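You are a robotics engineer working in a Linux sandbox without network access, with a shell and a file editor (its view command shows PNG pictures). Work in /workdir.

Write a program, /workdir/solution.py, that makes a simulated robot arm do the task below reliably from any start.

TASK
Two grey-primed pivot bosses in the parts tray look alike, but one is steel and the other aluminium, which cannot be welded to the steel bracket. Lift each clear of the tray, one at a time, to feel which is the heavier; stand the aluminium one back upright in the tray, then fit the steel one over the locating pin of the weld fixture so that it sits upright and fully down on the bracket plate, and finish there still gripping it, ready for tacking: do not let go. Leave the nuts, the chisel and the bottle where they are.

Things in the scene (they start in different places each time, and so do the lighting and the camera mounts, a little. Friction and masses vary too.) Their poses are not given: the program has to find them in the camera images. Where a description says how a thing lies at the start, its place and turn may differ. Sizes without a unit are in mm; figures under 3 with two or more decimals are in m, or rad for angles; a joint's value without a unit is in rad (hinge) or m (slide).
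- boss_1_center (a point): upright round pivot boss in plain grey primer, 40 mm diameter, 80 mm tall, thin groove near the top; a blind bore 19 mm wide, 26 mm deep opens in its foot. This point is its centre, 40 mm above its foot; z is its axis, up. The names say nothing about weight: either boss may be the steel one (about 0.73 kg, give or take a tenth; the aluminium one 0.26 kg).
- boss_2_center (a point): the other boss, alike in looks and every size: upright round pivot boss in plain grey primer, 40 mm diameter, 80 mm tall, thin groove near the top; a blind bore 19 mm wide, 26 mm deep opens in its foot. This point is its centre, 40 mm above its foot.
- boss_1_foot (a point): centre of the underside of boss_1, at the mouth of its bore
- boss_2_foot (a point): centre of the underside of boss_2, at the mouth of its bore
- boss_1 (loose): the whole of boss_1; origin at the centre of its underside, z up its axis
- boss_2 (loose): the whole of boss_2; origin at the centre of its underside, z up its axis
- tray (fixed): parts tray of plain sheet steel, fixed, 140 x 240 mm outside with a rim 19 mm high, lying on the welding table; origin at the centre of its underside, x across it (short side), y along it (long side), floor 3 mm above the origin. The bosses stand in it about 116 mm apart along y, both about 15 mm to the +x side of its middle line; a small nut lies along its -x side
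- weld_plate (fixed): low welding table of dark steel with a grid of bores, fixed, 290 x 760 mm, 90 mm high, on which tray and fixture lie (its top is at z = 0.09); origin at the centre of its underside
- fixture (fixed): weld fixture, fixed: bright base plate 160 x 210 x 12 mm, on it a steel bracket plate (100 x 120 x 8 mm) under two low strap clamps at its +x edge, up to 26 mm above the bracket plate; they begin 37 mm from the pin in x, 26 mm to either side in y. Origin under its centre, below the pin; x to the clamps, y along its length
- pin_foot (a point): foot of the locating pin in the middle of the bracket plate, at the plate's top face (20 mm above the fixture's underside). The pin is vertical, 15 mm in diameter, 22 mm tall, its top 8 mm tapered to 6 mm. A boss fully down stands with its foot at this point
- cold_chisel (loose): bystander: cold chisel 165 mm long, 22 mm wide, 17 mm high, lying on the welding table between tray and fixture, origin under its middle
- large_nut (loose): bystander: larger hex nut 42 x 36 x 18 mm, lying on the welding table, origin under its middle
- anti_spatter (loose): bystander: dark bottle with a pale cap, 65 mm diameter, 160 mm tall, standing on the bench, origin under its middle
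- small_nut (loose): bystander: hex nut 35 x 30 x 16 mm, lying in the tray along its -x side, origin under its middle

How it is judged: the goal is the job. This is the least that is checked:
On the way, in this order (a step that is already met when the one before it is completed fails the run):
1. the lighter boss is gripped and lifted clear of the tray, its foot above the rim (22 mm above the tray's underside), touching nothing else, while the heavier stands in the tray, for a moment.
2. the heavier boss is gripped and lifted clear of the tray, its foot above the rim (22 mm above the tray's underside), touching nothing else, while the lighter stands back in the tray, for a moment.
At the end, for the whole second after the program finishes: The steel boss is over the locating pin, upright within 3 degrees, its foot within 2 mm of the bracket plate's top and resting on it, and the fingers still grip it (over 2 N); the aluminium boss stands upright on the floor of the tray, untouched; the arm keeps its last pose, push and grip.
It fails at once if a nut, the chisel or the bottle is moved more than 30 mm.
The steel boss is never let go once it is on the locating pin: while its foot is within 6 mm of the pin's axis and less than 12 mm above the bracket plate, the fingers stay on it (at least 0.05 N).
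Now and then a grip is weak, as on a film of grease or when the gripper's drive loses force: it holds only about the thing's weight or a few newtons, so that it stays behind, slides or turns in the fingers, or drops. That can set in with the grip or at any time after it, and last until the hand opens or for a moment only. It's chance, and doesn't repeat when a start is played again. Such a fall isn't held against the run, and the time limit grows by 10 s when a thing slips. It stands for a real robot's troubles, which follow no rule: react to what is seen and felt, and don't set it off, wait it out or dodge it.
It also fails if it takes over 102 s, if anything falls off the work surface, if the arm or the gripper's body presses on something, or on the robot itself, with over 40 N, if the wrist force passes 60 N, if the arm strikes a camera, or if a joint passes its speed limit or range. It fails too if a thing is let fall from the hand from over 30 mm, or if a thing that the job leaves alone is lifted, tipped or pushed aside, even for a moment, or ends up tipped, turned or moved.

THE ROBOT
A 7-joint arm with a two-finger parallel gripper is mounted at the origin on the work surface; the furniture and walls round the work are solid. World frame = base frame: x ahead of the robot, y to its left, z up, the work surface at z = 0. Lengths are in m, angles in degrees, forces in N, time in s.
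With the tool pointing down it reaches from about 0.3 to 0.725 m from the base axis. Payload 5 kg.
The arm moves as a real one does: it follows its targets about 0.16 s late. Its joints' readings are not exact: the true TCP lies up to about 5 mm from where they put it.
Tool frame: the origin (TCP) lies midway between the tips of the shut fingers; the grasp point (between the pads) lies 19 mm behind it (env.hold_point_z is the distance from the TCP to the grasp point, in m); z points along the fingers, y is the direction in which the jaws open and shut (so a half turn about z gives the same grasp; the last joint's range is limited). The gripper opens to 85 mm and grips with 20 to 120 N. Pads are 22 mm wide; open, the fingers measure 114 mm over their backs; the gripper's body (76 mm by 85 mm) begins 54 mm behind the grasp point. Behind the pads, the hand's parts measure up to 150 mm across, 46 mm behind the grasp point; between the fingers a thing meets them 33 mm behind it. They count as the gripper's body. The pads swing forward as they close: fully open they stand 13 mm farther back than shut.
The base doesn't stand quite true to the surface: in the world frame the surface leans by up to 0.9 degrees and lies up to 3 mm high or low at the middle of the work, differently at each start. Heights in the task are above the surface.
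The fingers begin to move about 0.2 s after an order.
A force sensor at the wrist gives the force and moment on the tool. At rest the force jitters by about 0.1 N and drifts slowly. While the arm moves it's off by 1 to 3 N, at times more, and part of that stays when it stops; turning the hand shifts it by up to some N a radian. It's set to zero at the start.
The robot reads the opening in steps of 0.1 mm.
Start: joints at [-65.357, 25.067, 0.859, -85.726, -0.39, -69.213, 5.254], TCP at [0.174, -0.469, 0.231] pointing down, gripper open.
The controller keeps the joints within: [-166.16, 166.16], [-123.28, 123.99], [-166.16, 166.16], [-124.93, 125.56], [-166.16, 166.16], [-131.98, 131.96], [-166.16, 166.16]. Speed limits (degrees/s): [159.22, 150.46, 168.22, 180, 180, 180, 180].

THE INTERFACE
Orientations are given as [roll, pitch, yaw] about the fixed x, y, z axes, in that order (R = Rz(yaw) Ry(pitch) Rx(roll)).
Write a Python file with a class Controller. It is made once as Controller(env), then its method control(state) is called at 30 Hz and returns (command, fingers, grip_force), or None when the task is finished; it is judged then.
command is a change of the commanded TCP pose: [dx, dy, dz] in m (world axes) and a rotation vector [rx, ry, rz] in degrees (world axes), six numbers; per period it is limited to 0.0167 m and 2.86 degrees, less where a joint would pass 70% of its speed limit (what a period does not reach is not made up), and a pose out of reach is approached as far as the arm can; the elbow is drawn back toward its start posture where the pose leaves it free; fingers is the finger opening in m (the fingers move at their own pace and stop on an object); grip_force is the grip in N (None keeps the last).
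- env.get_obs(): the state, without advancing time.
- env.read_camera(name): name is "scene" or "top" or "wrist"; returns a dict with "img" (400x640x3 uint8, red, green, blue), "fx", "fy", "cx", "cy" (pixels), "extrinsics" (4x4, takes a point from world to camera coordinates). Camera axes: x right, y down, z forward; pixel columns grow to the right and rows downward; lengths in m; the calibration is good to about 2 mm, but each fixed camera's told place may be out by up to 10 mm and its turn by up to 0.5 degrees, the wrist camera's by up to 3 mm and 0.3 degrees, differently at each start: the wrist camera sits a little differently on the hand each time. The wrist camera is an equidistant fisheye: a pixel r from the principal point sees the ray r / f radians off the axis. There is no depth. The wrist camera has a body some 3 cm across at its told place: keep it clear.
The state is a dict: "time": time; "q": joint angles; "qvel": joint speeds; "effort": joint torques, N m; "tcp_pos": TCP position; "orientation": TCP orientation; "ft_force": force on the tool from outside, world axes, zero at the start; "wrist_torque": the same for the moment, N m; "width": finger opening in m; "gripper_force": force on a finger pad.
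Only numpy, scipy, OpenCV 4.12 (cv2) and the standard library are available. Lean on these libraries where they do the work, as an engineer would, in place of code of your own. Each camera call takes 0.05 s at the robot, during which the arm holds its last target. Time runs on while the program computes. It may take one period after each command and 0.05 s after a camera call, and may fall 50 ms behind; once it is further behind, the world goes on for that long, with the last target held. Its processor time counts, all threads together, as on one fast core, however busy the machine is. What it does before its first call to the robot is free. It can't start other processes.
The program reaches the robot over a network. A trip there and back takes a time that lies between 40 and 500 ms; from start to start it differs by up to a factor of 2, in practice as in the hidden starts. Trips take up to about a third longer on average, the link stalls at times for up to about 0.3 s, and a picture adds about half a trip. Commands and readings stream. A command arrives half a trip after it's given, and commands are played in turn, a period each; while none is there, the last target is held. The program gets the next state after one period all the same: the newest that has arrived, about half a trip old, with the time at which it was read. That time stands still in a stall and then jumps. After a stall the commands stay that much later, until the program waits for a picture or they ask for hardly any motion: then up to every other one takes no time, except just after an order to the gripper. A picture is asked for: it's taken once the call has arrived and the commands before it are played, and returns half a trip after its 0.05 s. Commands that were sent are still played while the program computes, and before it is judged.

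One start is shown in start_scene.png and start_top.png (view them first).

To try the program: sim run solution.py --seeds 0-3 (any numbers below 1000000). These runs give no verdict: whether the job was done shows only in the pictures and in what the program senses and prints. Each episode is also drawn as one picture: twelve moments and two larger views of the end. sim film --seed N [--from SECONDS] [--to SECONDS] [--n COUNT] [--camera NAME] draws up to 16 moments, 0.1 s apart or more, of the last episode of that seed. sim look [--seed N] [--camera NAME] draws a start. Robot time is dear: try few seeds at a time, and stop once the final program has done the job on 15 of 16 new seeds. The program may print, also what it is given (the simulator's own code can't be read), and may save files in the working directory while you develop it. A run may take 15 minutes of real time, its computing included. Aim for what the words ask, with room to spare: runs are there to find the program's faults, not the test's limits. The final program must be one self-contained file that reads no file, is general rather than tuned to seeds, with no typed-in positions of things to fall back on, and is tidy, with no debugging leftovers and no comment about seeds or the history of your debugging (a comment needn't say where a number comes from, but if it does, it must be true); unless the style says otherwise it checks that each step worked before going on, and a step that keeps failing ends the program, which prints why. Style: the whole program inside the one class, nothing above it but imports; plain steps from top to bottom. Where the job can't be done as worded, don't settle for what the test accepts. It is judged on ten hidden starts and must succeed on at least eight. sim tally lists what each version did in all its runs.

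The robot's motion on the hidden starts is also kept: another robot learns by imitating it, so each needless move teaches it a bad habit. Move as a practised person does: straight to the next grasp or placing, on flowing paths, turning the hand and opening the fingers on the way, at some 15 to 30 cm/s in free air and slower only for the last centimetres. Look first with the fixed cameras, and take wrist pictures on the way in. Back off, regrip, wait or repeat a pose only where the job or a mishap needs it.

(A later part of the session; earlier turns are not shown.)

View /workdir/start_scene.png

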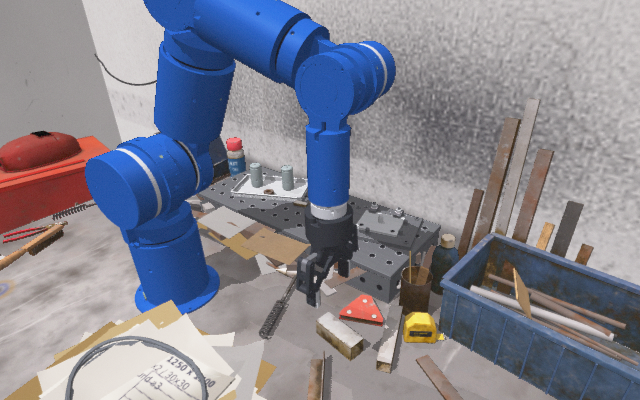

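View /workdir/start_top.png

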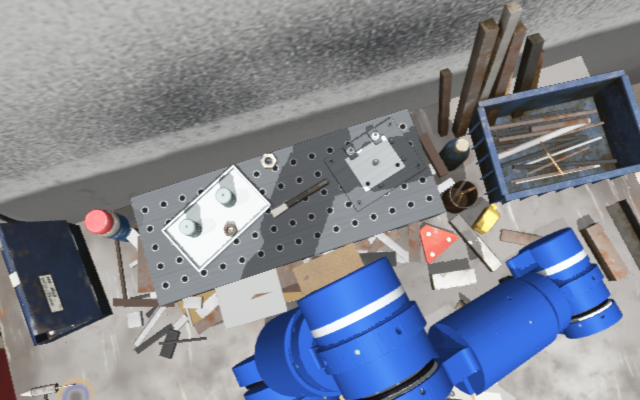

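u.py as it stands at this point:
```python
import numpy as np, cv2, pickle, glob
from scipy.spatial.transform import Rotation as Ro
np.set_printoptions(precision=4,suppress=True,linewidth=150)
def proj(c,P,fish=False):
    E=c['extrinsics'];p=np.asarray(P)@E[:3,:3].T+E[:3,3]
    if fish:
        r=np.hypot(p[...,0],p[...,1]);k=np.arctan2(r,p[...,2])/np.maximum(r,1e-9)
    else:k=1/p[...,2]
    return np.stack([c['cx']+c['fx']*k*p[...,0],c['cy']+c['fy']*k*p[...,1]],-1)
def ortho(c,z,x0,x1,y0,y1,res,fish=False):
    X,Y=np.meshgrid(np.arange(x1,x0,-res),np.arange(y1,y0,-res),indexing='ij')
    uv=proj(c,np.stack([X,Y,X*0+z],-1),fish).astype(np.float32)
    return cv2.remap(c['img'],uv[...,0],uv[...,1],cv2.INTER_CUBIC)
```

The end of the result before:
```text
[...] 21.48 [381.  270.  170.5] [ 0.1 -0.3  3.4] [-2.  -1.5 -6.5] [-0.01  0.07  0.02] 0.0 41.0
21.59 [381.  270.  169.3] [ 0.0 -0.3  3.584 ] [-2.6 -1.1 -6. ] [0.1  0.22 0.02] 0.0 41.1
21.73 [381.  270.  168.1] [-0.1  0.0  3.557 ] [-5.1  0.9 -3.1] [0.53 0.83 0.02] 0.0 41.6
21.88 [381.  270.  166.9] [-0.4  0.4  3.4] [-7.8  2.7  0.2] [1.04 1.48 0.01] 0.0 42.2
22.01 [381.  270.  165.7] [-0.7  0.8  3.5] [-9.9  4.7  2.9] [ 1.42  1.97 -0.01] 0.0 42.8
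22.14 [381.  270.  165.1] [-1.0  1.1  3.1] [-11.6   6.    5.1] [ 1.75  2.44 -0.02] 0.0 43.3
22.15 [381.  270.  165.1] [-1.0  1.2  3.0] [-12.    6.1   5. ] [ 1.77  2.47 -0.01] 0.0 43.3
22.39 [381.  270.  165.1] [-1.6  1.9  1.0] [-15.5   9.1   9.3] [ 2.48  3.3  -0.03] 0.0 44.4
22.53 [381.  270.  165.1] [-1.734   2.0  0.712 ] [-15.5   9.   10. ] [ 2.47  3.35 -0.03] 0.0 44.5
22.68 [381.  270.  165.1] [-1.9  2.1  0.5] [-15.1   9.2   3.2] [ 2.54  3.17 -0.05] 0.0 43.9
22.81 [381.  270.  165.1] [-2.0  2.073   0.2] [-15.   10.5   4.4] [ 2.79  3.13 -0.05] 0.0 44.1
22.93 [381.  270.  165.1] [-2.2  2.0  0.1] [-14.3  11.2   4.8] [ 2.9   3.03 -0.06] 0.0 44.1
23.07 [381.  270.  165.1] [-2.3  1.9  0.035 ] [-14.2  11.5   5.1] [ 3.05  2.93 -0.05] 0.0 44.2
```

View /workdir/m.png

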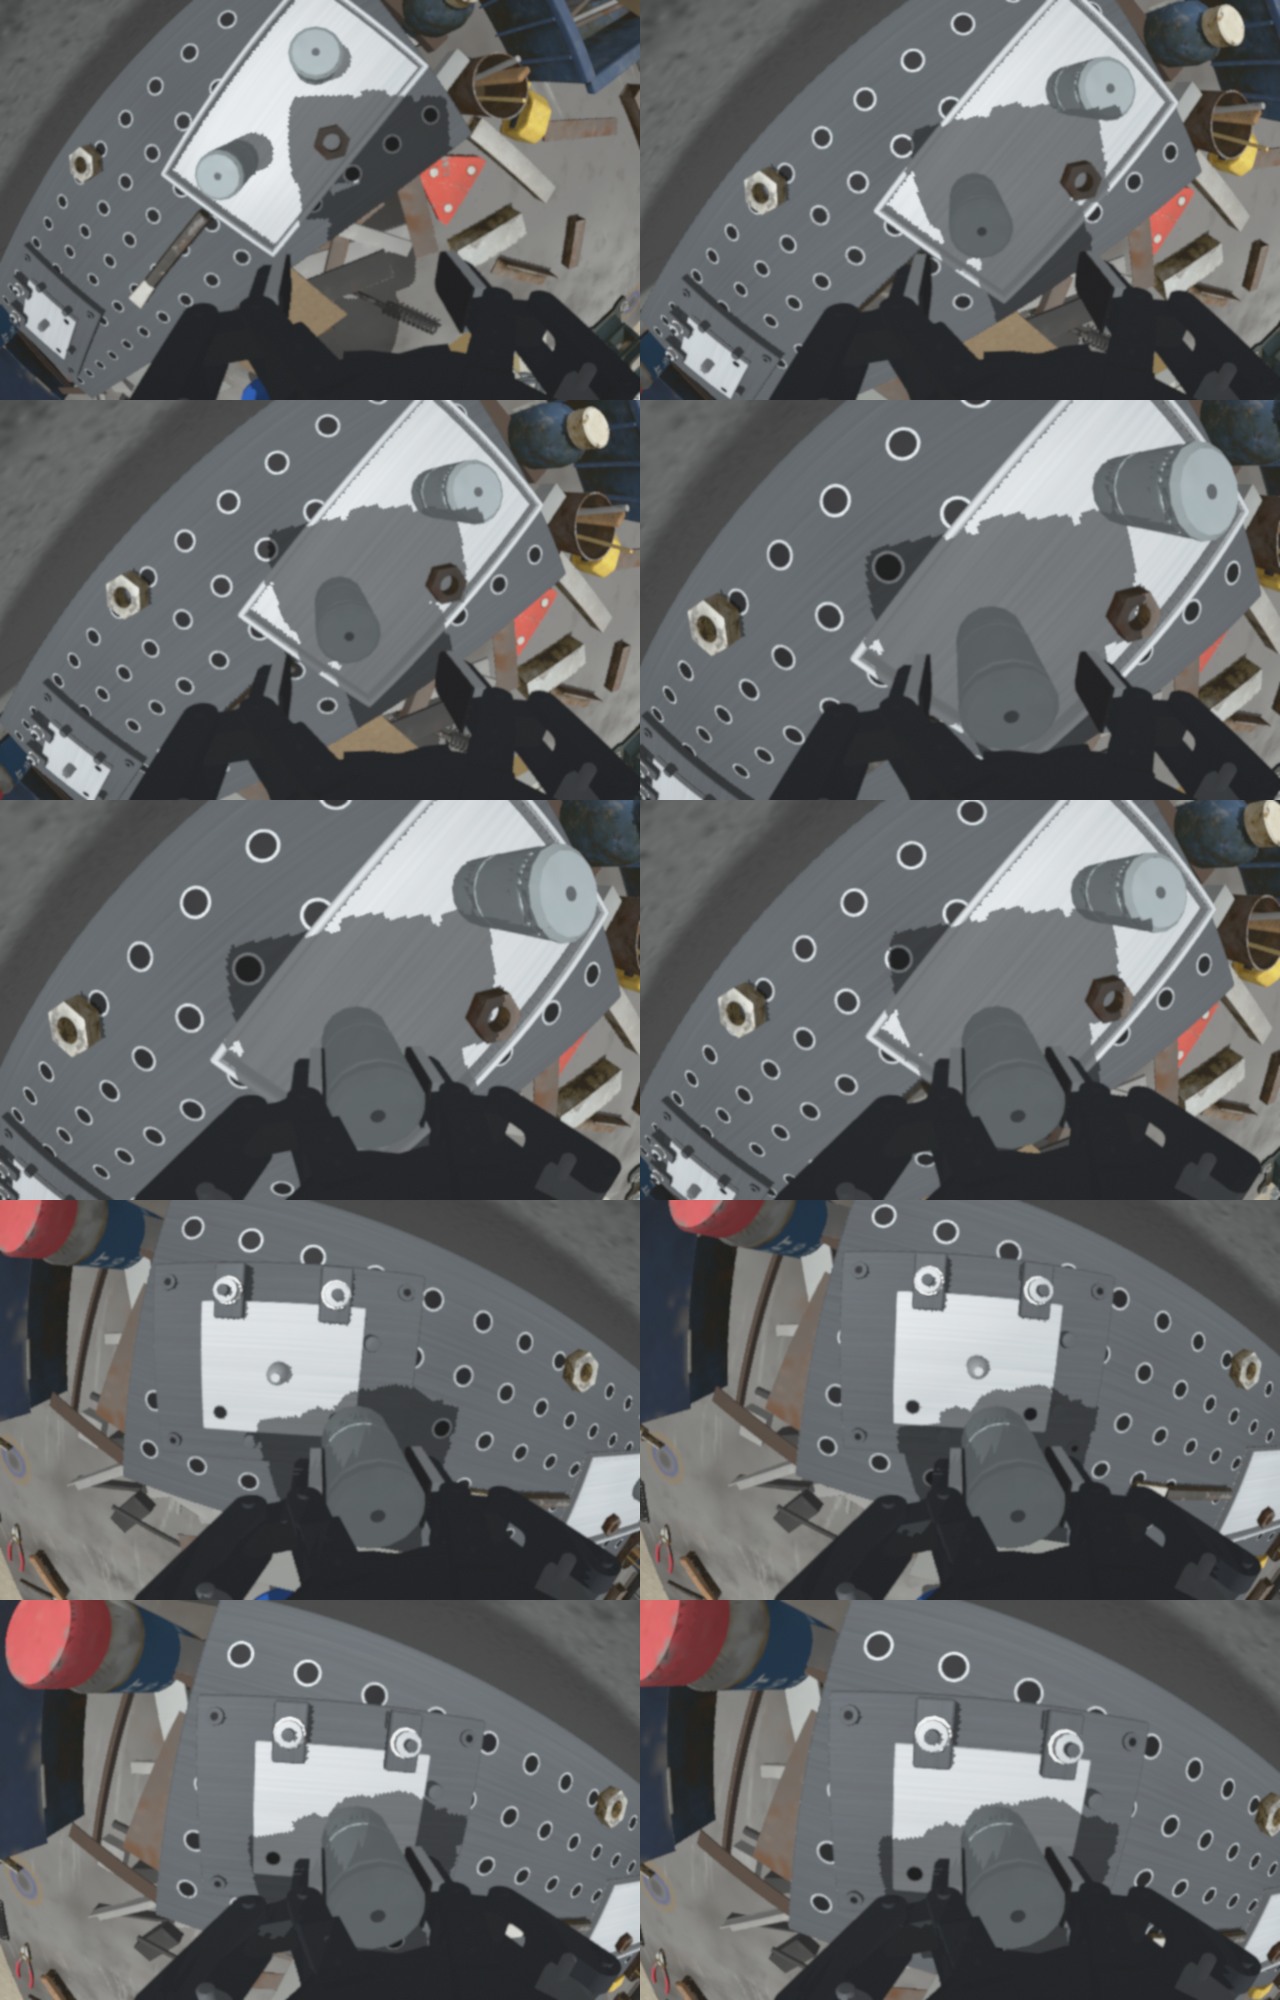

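```bash
cd /workdir; python3 -c "
from u import *
log,P=pickle.load(open('d/ex0.pkl','rb'));P={p['name']:p for p in P}
def z(n,u,v,g=2):
    return cv2.resize(np.clip(P[n]['img'][v:v+180,u:u+180]*float(g)-(60 if g>1 else 0),0,255).astype(np.uint8),None,fx=3,fy=3,interpolation=cv2.INTER_CUBIC)
a=np.hstack([z('hover2',260,130),z('lift',280,185),z('around',450,10,1)])
b=np.hstack([ortho(P['pin_in'],.11,.291,.471,.18,.36,.18/540,True)[:540,:540],ortho(P['far'],.173,.41,.59,-.28,-.1,.18/540,True)[:540,:540],z('pin_in',280,185)])
cv2.imwrite('m.png',np.vstack([a,b])[...,::-1])
for n,p in P.items():
    T=np.eye(4);T[:3,:3]=Ro.from_euler('xyz',p['st']['orientation'],degrees=True).as_matrix();T[:3,3]=p['st']['tcp_pos']
    print(n,p['st']['time'],np.linalg.inv(p['extrinsics']@T)[:3,3],p['st']['width'],p['st']['q'],p['st']['orientation'])
print(P['lift']['img'][215:235,350])
print([(l['time'],l['width']) for l in log if 6<l['time']<6.7])
"
```

View /workdir/m.png

```text
far 2.2333 [ 0.0694 -0.0139 -0.1449] 0.06999999999999999 [-32.1128  17.0933  12.8621 -90.135   -3.8592 -73.0992   1.3165] [-179.9404   -0.1131  -19.9751]
hover 3.55 [ 0.0712 -0.016  -0.1473] 0.06999999999999999 [-19.6491  22.79    10.6874 -91.607   -4.5159 -66.1557  11.9338] [179.9669   0.1268 -19.8481]
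hover2 4.35 [ 0.0719 -0.0202 -0.1438] 0.06999999999999999 [-18.2471  23.2216   8.8611 -90.9803  -3.8891 -66.0367  11.5299] [179.9398  -0.07   -20.0191]
around 5.9667 [ 0.0724 -0.0207 -0.1435] 0.06999999999999999 [-15.0616  29.5226   4.4382 -96.3117  -2.7247 -54.2438  10.4259] [179.9788  -0.0299 -20.0052]
held 7.475 [ 0.0719 -0.0206 -0.1436] 0.038919999999999996 [-13.6915  30.0939   2.4897 -95.5224  -1.571  -54.2501   9.4102] [179.9981  -0.1694 -20.0064]
lift 9.6 [ 0.0719 -0.0206 -0.1434] 0.038919999999999996 [-12.774   27.7068   1.1776 -92.4818  -0.6553 -59.5649   8.6301] [-179.9809   -0.253   -20.0055]
pin_side 16.3917 [ 0.0701 -0.0141 -0.1439] 0.038919999999999996 [  27.5065   16.401    10.536  -102.0652   -3.2842  -61.7103    3.8591] [-179.9271   -0.1219   35.3416]
pin_in 17.825 [ 0.0719 -0.0202 -0.1437] 0.038919999999999996 [  35.9386   16.8628    6.2266 -101.7044   -2.073   -61.7987    8.0668] [179.9448   0.2514  34.8471]
pin_over 19.275 [ 0.0717 -0.0208 -0.1436] 0.038919999999999996 [ 37.5855  22.3846   4.0122 -97.1459  -1.9808 -60.4056   7.1999] [179.8195  -0.1484  35.098 ]
end 23.5083 [ 0.072  -0.0206 -0.1437] 0.038919999999999996 [ 41.2802  25.472   -0.7257 -97.8004   0.6848 -56.7358   5.1739] [-179.7411    0.0295   35.1021]
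[[ 88  94  95]
 [ 89  94  95]
 [ 89  94  96]
 [ 89  95  96]
 [ 89  95  96]
 [ 89  96  97]
 [ 89  95  97]
 [ 88  95  97]
 [ 89  95  97]
 [ 90  97  99]
 [ 92  98 100]
 [ 92  98 101]
 [ 91  97 100]
 [ 90  96  98]
 [ 90  96  99]
 [ 90  96  99]
 [ 91  97  99]
 [ 90  96  98]
 [ 90  95  98]
 [ 91  96  98]]
[(6.025, 0.06999999999999999), (6.075, 0.06999999999999999), (6.1083, 0.06999999999999999), (6.1417, 0.06999999999999999), (6.175, 0.06999999999999999), (6.1917, 0.06999999999999999), (6.225, 0.06999999999999999), (6.275, 0.06999999999999999), (6.3083, 0.06999999999999999), (6.3417, 0.06762), (6.3667, 0.06426), (6.4, 0.0595), (6.4167, 0.056979999999999996), (6.4667, 0.04955999999999999), (6.5083, 0.04312), (6.5417, 0.03906), (6.55, 0.03906), (6.5833, 0.038919999999999996), (6.6333, 0.038919999999999996), (6.6667, 0.038919999999999996)]
```

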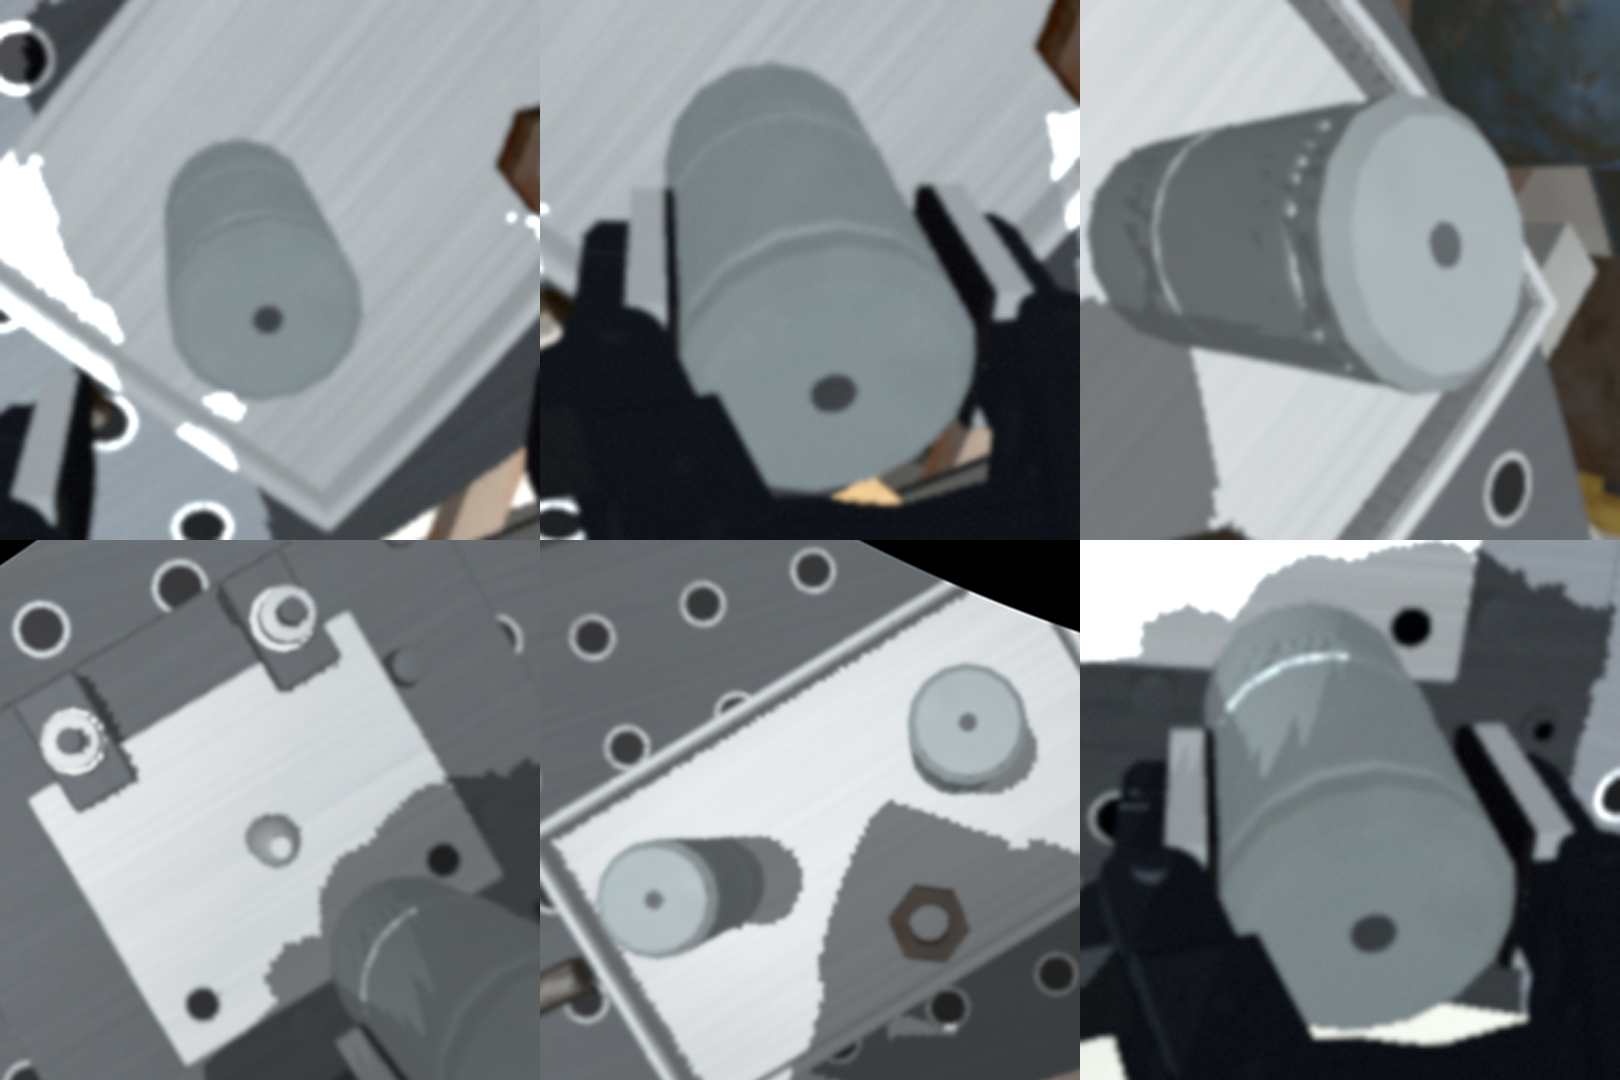

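```bash
cd /workdir; cat > vis.py <<'E'
import cv2
import numpy as np
from scipy import ndimage
from scipy.optimize import least_squares
from scipy.spatial.transform import Rotation

class V:
    UP = np.array([0.0, 0.0, 1.0])
    TABLE_Z = 0.09
    RADIUS, LENGTH, CHAMFER, DOT = 0.0198, 0.080, 0.0025, 0.003

    def prepare(self, view, fisheye):
        view["fisheye"] = fisheye
        view["pose"] = np.linalg.inv(view["extrinsics"])
        log = cv2.GaussianBlur(np.log(view["img"].astype(np.float32) + 20), (0, 0), 0.7)
        gx, gy = (cv2.Sobel(log, cv2.CV_32F, *d, scale=1 / 8) for d in ((1, 0), (0, 1)))
        mean = np.full((1, 3), 1 / 3, np.float32)
        xx, yy, xy = (cv2.transform(t, mean) for t in (gx * gx, gy * gy, gx * gy))
        view["log"] = cv2.transform(log, mean)
        view["strength"] = np.sqrt(xx + yy)
        view["edges"] = np.dstack([xx - yy, 2 * xy]) / (xx + yy + 0.015 ** 2)[..., None]
        return view

    @staticmethod
    def project(view, points):
        p = points @ view["extrinsics"][:3, :3].T + view["extrinsics"][:3, 3]
        r = np.hypot(p[..., 0], p[..., 1]) + 1e-12
        scale = np.arctan2(r, p[..., 2]) / r if view["fisheye"] else 1 / p[..., 2]
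        return p[..., :2] * scale[..., None] * [view["fx"], view["fy"]] + [view["cx"], view["cy"]]

    @staticmethod
    def sample(image, uv):
        return cv2.remap(image, uv.astype(np.float32), None, cv2.INTER_LINEAR)

    def trace(self, view, outline):
        points, tangents = outline
        uv = self.project(view, points)
        along = self.project(view, points + 1e-4 * tangents) - uv
        along /= np.linalg.norm(along, axis=-1, keepdims=True) + 1e-12
        return uv, along[..., ::-1] * [1, -1]

    def agreement(self, edges, uv, normal):
        e = self.sample(edges, uv)
        nx, ny = normal[..., 0], normal[..., 1]
        return e[..., 0] * (nx * nx - ny * ny) + e[..., 1] * 2 * nx * ny

    def boss_outline(self, view, poses):
        """poses: rows of top centre (3) and axis (3)"""
        top, axis = poses[:, None, :3], poses[:, None, 3:]
        axis = axis / np.linalg.norm(axis, axis=-1, keepdims=True)
        eye = view["pose"][:3, 3] - top
        height = np.sum(eye * axis, axis=-1, keepdims=True)
        near = eye - height * axis
        distance = np.linalg.norm(near, axis=-1, keepdims=True) + 1e-9
        near = near / distance
        side = np.cross(axis, near)
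        limb = np.arccos(np.minimum(self.RADIUS / distance, 1))
        def arc(angles, radius, depth):
            c, s = np.cos(angles), np.sin(angles)
            return top - depth * axis + radius * (c * near + s * side), c * side - s * near
        spread = np.linspace(-0.9, 0.9, 16)[:, None]
        depths = np.linspace(0.008, self.LENGTH - 0.004, 10)[:, None]
        parts = [arc(spread * limb, self.RADIUS, self.LENGTH),
                 arc(np.pi + spread * (np.pi - limb), self.RADIUS, self.CHAMFER),
                 arc(np.linspace(0, 2 * np.pi, 12, endpoint=False)[:, None], self.DOT, 0)]
        for sign in (-1, 1):
            line = arc(sign * limb, self.RADIUS, depths)[0]
            parts.append((line, np.broadcast_to(axis, line.shape)))
        return [np.concatenate(p, axis=1) for p in zip(*parts)]

    def bracket_outline(self, view, poses):
        """poses: pin foot (3), yaw"""
        run = np.linspace(-0.92, 0.92, 14)
        turn = np.linspace(0, 2 * np.pi, 12, endpoint=False)
        rows = [(s * 0.05, t * 0.06, 0, 0, 1, 0) for s in (-1, 1) for t in run]
        rows += [(t * 0.05, s * 0.06, 0, 1, 0, 0) for s in (-1, 1) for t in run]
        rows += [(r * np.cos(a), r * np.sin(a), z, -np.sin(a), np.cos(a), 0)
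                 for r, z in ((0.003, 0.022), (0.0075, 0.014)) for a in turn]
        rows = np.array(rows)
        turned = Rotation.from_rotvec(poses[:, 3:] * self.UP).as_matrix().transpose(0, 2, 1)
        return poses[:, None, :3] + rows[:, :3] @ turned, rows[:, 3:] @ turned

    def search(self, view, outline, poses, blur):
        edges = cv2.GaussianBlur(view["edges"], (0, 0), blur)
        scores = self.agreement(edges, *self.trace(view, outline(view, poses))).mean(axis=1)
        return poses[np.argsort(-scores)]

    def refine(self, view, outline, pose, expected, spread):
        for reach in (6, 3, 2):
            uv, normal = (a[0] for a in self.trace(view, outline(view, pose[None])))
            steps = np.arange(-reach, reach + 0.1, 0.25)
            probes = uv[:, None] + steps[:, None] * normal[:, None]
            strength = self.sample(view["strength"], probes)
            merit = self.agreement(view["edges"], probes, normal[:, None])
            fine = ndimage.gaussian_filter1d(strength, 2, axis=1)
            crest = np.zeros(merit.shape, bool)
            crest[:, 1:-1] = (fine[:, 1:-1] > fine[:, :-2]) & (fine[:, 1:-1] >= fine[:, 2:])
            merit = np.where(crest & (merit > 0.35), merit * (1 - 0.4 * np.abs(steps) / reach), 0)
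            seen = merit.max(axis=1) > 0
            found = uv + steps[merit.argmax(axis=1), None] * normal
            def misfit(p):
                off = self.project(view, outline(view, p[None])[0][0]) - found
                return np.r_[np.sum(off * normal, axis=1)[seen], (p - expected) / spread]
            fit = least_squares(misfit, pose, x_scale=spread, loss="cauchy", f_scale=reach / 4, max_nfev=5)
            pose = fit.x
        self.dbg = found[seen]
        return pose, np.sum(np.abs(fit.fun[:seen.sum()]) < 0.8) / len(seen)

    def flatten(self, view, centre, yaw, half, pitch):
        x, y = np.meshgrid(*[np.arange(-half, half, pitch)] * 2, indexing="ij")
        c, s = np.cos(yaw), np.sin(yaw)
        return np.dstack([c * x - s * y, s * x + c * y, 0 * x]) + centre

    def find_rectangles(self, view, sizes):
        pitch, half = 0.0025, 0.55
        eye, ahead = view["pose"][:3, 3], view["pose"][:3, 2]
        centre = eye + ahead * (self.TABLE_Z + 0.02 - eye[2]) / ahead[2]
        grid = self.flatten(view, centre, 0, half, pitch)
        flat = self.sample(view["log"], self.project(view, grid))
        n = len(flat)
        best = [(-1, None)] * len(sizes)
        for degrees in range(0, 90, 3):
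            back = cv2.getRotationMatrix2D((n / 2, n / 2), degrees, 1)
            turned = cv2.warpAffine(flat, back, (n, n), flags=cv2.INTER_LINEAR | cv2.WARP_INVERSE_MAP)
            slopes = [np.clip(cv2.Sobel(turned, cv2.CV_32F, *d, scale=1 / 8), -0.08, 0.08) / 0.08 for d in ((0, 1), (1, 0))]
            for i, size in enumerate(sizes):
                for quarter in (0, 1):
                    rows, cols = np.round(np.roll(size, quarter) / pitch).astype(int)
                    a, b = cv2.blur(slopes[0], (cols, 1)), cv2.blur(slopes[1], (1, rows))
                    r, c = rows // 2, cols // 2
                    sides = (a[:-rows, c:c - cols], -a[rows:, c:c - cols], b[r:r - rows, :-cols], -b[r:r - rows, cols:])
                    score = sum(sides) / 8 + np.minimum(np.minimum(*sides[:2]), np.minimum(*sides[2:])) / 2
                    _, peak, _, (u, v) = cv2.minMaxLoc(score)
                    if peak > best[i][0]:
                        col, row = back @ [u + cols / 2, v + rows / 2, 1]
                        best[i] = peak, np.r_[grid[0, 0] + pitch * np.array([row, col, 0]), np.radians(90 * quarter - degrees)]
        return best

    @staticmethod
    def grid(centre, *offsets):
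        return centre + np.stack(np.meshgrid(*offsets), axis=-1).reshape(-1, len(centre))
E
mkdir -p looks; for s in $(seq 100 139); do f=$(sim look --seed $s --camera top | sed 's/picture: //'); mv $f looks/$s.png; done; cp start_top.png looks/start.png
cat > t1.py <<'E'
from u import *
from vis import V
import time
cv2.setNumThreads(1)
v=V();o=pickle.load(open(sorted(glob.glob('d/start*'))[0],'rb'))['top']
I=[]
for f in sorted(glob.glob('looks/*')):
    w=dict(o,img=cv2.imread(f)[...,::-1].copy());t=time.process_time()
    v.prepare(w,False);r=v.find_rectangles(w,[(.14,.24),(.1,.12)]);t1=time.process_time()-t
    im=w['img'].copy();sc=[]
    tray=r[0][1];Rz=Ro.from_rotvec([0,0,tray[3]])
    for sg in(-1,1):
        g=v.grid(np.array([0,sg*.058,.063]),np.arange(-.03,.031,.002),np.arange(-.02,.021,.002),[0])
        g=np.c_[Rz.apply(g)+tray[:3],np.tile(v.UP,(len(g),1))]
        b=v.search(w,v.boss_outline,g,.7)[0];sc.append(Rz.inv().apply(b[:3]-tray[:3])[:2])
        for p in v.project(w,v.boss_outline(w,b[None])[0][0]):im[int(p[1]+.5),int(p[0]+.5)]=(255,0,0)
    for p in v.project(w,v.bracket_outline(w,r[1][1][None])[0][0]):im[int(p[1]+.5),int(p[0]+.5)]=(255,0,0)
    print(f,'%.2f %.2f'%(t1,time.process_time()-t),round(r[0][0],2),round(r[1][0],2),r[0][1],r[1][1],*sc)
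    I.append(im[100:300,120:460])
I=I[1:]
cv2.imwrite('m.png',np.vstack([np.hstack(I[i:i+5]) for i in range(0,40,5)])[...,::-1])
E
python3 t1.py
```

View /workdir/m.png

```text
looks/100.png 0.34 0.37 0.67 0.62 [ 0.349   0.2566  0.11   -0.4189] [ 0.5019 -0.1394  0.11   -0.733 ] [-0.03  -0.046] [-0.03   0.046]
looks/101.png 0.32 0.34 0.99 0.61 [ 0.4399 -0.1841  0.11   -0.5236] [ 0.3447  0.2355  0.11   -0.4189] [-0.03  -0.038] [-0.02   0.038]
looks/102.png 0.33 0.36 0.95 0.68 [ 0.3642  0.237   0.11   -0.5236] [ 0.5023 -0.2048  0.11   -0.6283] [-0.02  -0.054] [0.002 0.038]
looks/103.png 0.33 0.36 0.98 0.63 [ 0.3614  0.2347  0.11   -0.4189] [ 0.4741 -0.1643  0.11   -0.3665] [ 0.006 -0.038] [-0.024  0.048]
looks/104.png 0.34 0.37 0.91 0.64 [ 0.3752  0.1916  0.11   -0.4189] [ 0.4697 -0.1957  0.11   -0.5236] [-0.028 -0.046] [-0.026  0.05 ]
looks/105.png 0.32 0.34 0.92 0.63 [ 0.3715  0.2348  0.11   -0.6283] [ 0.4663 -0.2062  0.11   -0.6283] [ 0.006 -0.064] [-0.008  0.038]
looks/106.png 0.27 0.30 1.0 0.7 [ 0.4364 -0.0821  0.11   -0.4712] [ 0.3721  0.2733  0.11   -0.5236] [-0.03  -0.038] [-0.03   0.052]
looks/107.png 0.31 0.34 1.0 0.63 [ 0.3603  0.2316  0.11   -0.6807] [ 0.4394 -0.1349  0.11   -0.7854] [-0.026 -0.052] [-0.01   0.038]
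looks/108.png 0.31 0.34 0.94 0.64 [ 0.4068  0.1357  0.11   -0.4712] [ 0.4523 -0.1739  0.11   -0.733 ] [-0.03  -0.038] [-0.03  0.05]
looks/109.png 0.35 0.38 0.9 0.68 [ 0.4249 -0.1862  0.11   -0.4712] [ 0.3177  0.246   0.11   -0.576 ] [-0.018 -0.048] [-0.022  0.056]
looks/110.png 0.30 0.33 1.0 0.65 [ 0.4282 -0.1734  0.11   -0.4189] [ 0.3278  0.2651  0.11   -0.5236] [-0.006 -0.066] [-0.03  0.05]
looks/111.png 0.31 0.34 0.94 0.64 [ 0.3573  0.1519  0.11   -0.6807] [ 0.4689 -0.2013  0.11   -0.6283] [ 0.006 -0.052] [-0.02   0.044]
looks/112.png 0.30 0.33 1.0 0.62 [ 0.4074  0.1622  0.11   -0.4189] [ 0.4282 -0.1873  0.11   -0.4712] [-0.012 -0.066] [-0.024  0.046]
looks/113.png 0.31 0.34 0.99 0.62 [ 0.4266  0.1739  0.11   -0.4712] [ 0.4529 -0.1015  0.11   -0.5236] [-0.03  -0.038] [-0.03   0.048]
looks/114.png 0.32 0.35 0.94 0.66 [ 0.3788  0.214   0.11   -0.733 ] [ 0.483  -0.1846  0.11   -0.4712] [ 0.004 -0.05 ] [-0.014  0.038]
looks/115.png 0.32 0.35 0.92 0.66 [ 0.4522 -0.1798  0.11   -0.6807] [ 0.3736  0.2309  0.11   -0.5236] [ 0.004 -0.052] [0.004 0.04 ]
looks/116.png 0.32 0.35 0.74 0.65 [ 0.3461  0.2317  0.11   -0.733 ] [ 0.4547 -0.1807  0.11   -0.576 ] [ 0.024 -0.048] [-0.016  0.038]
looks/117.png 0.31 0.33 0.9 0.62 [ 0.3748  0.1738  0.11   -0.5236] [ 0.4737 -0.1876  0.11   -0.5236] [ 0.014 -0.058] [-0.004  0.042]
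looks/118.png 0.26 0.28 0.97 0.66 [ 0.413  -0.0968  0.11   -0.4712] [ 0.394   0.2681  0.11   -0.733 ] [-0.026 -0.044] [-0.028  0.048]
looks/119.png 0.27 0.30 0.95 0.64 [ 0.3232  0.2446  0.11   -0.4712] [ 0.5041 -0.1287  0.11   -0.4189] [-0.028 -0.042] [-0.03   0.046]
looks/120.png 0.30 0.33 0.92 0.63 [ 0.3919  0.228   0.11   -0.6283] [ 0.4783 -0.1803  0.11   -0.576 ] [-0.01  -0.048] [-0.004  0.038]
looks/121.png 0.29 0.32 0.98 0.6 [ 0.384   0.2006  0.11   -0.6283] [ 0.4931 -0.1562  0.11   -0.5236] [-0.02  -0.042] [0.028 0.078]
looks/122.png 0.30 0.33 0.81 0.63 [ 0.378   0.2137  0.11   -0.6807] [ 0.4251 -0.0654  0.11   -0.4712] [-0.018 -0.058] [-0.014  0.038]
looks/123.png 0.32 0.35 0.82 0.62 [ 0.3658  0.2214  0.11   -0.6283] [ 0.4941 -0.173   0.11   -0.5236] [-0.02  -0.048] [0.03  0.078]
looks/124.png 0.30 0.33 1.0 0.6 [ 0.3749  0.2072  0.11   -0.733 ] [ 0.4731 -0.2093  0.11   -0.4712] [-0.02  -0.054] [-0.012  0.038]
looks/125.png 0.29 0.32 0.96 0.69 [ 0.5165 -0.1599  0.11   -0.6807] [ 0.3702  0.2116  0.11   -0.5236] [-0.01  -0.052] [-0.03   0.038]
looks/126.png 0.30 0.33 0.88 0.64 [ 0.3599  0.27    0.11   -0.7854] [ 0.4625 -0.1479  0.11   -0.733 ] [ 0.01  -0.062] [-0.028  0.038]
looks/127.png 0.30 0.32 0.96 0.64 [ 0.3799  0.2237  0.11   -0.576 ] [ 0.4975 -0.18    0.11   -0.4712] [-0.03  -0.046] [-0.03   0.042]
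looks/128.png 0.28 0.31 0.76 0.62 [ 0.3659  0.2159  0.11   -0.4712] [ 0.5315 -0.1903  0.11   -0.4189] [-0.03  -0.044] [-0.026  0.054]
looks/129.png 0.29 0.32 0.76 0.68 [ 0.3329  0.2409  0.11   -0.576 ] [ 0.4879 -0.1351  0.11   -0.733 ] [ 0.004 -0.064] [-0.016  0.046]
looks/130.png 0.29 0.32 0.92 0.63 [ 0.3885  0.2799  0.11   -0.5236] [ 0.5186 -0.1665  0.11   -0.4712] [ 0.   -0.07] [-0.03   0.038]
looks/131.png 0.30 0.33 0.97 0.67 [ 0.4117  0.2252  0.11   -0.4712] [ 0.5602 -0.5371  0.11    0.0524] [-0.008 -0.056] [-0.03   0.054]
looks/132.png 0.30 0.33 0.93 0.63 [ 0.5089 -0.1307  0.11   -0.6807] [ 0.3763  0.269   0.11   -0.733 ] [-0.018 -0.044] [0.026 0.042]
looks/133.png 0.30 0.33 1.0 0.63 [ 0.386   0.2361  0.11   -0.6283] [ 0.4536 -0.096   0.11   -0.7854] [-0.022 -0.042] [-0.012  0.042]
looks/134.png 0.30 0.33 1.0 0.63 [ 0.3655  0.2502  0.11   -0.4189] [ 0.4504 -0.2092  0.11   -0.733 ] [-0.026 -0.05 ] [-0.03   0.044]
looks/135.png 0.30 0.32 0.98 0.59 [ 0.376   0.1947  0.11   -0.733 ] [ 0.4838 -0.1291  0.11   -0.576 ] [-0.01  -0.046] [-0.016  0.038]
looks/136.png 0.30 0.33 0.93 0.64 [ 0.4526 -0.1779  0.11   -0.3665] [ 0.3936  0.2611  0.11   -0.733 ] [-0.014 -0.058] [-0.028  0.05 ]
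looks/137.png 0.30 0.33 0.89 0.64 [ 0.3885  0.173   0.11   -0.6283] [ 0.4615 -0.1514  0.11   -0.5236] [-0.026 -0.054] [-0.012  0.038]
looks/138.png 0.30 0.33 1.0 0.62 [ 0.3751  0.1434  0.11   -0.733 ] [ 0.4744 -0.1911  0.11   -0.4189] [-0.026 -0.052] [-0.008  0.038]
looks/139.png 0.30 0.32 0.99 0.67 [ 0.3694  0.2481  0.11   -0.3665] [ 0.5227 -0.5376  0.11    0.0524] [ 0.016 -0.038] [-0.02  0.05]
looks/start.png 0.30 0.33 0.99 0.57 [ 0.3799  0.2016  0.11   -0.733 ] [ 0.5075 -0.1912  0.11   -0.5236] [ 0.006 -0.056] [-0.02   0.038]
```

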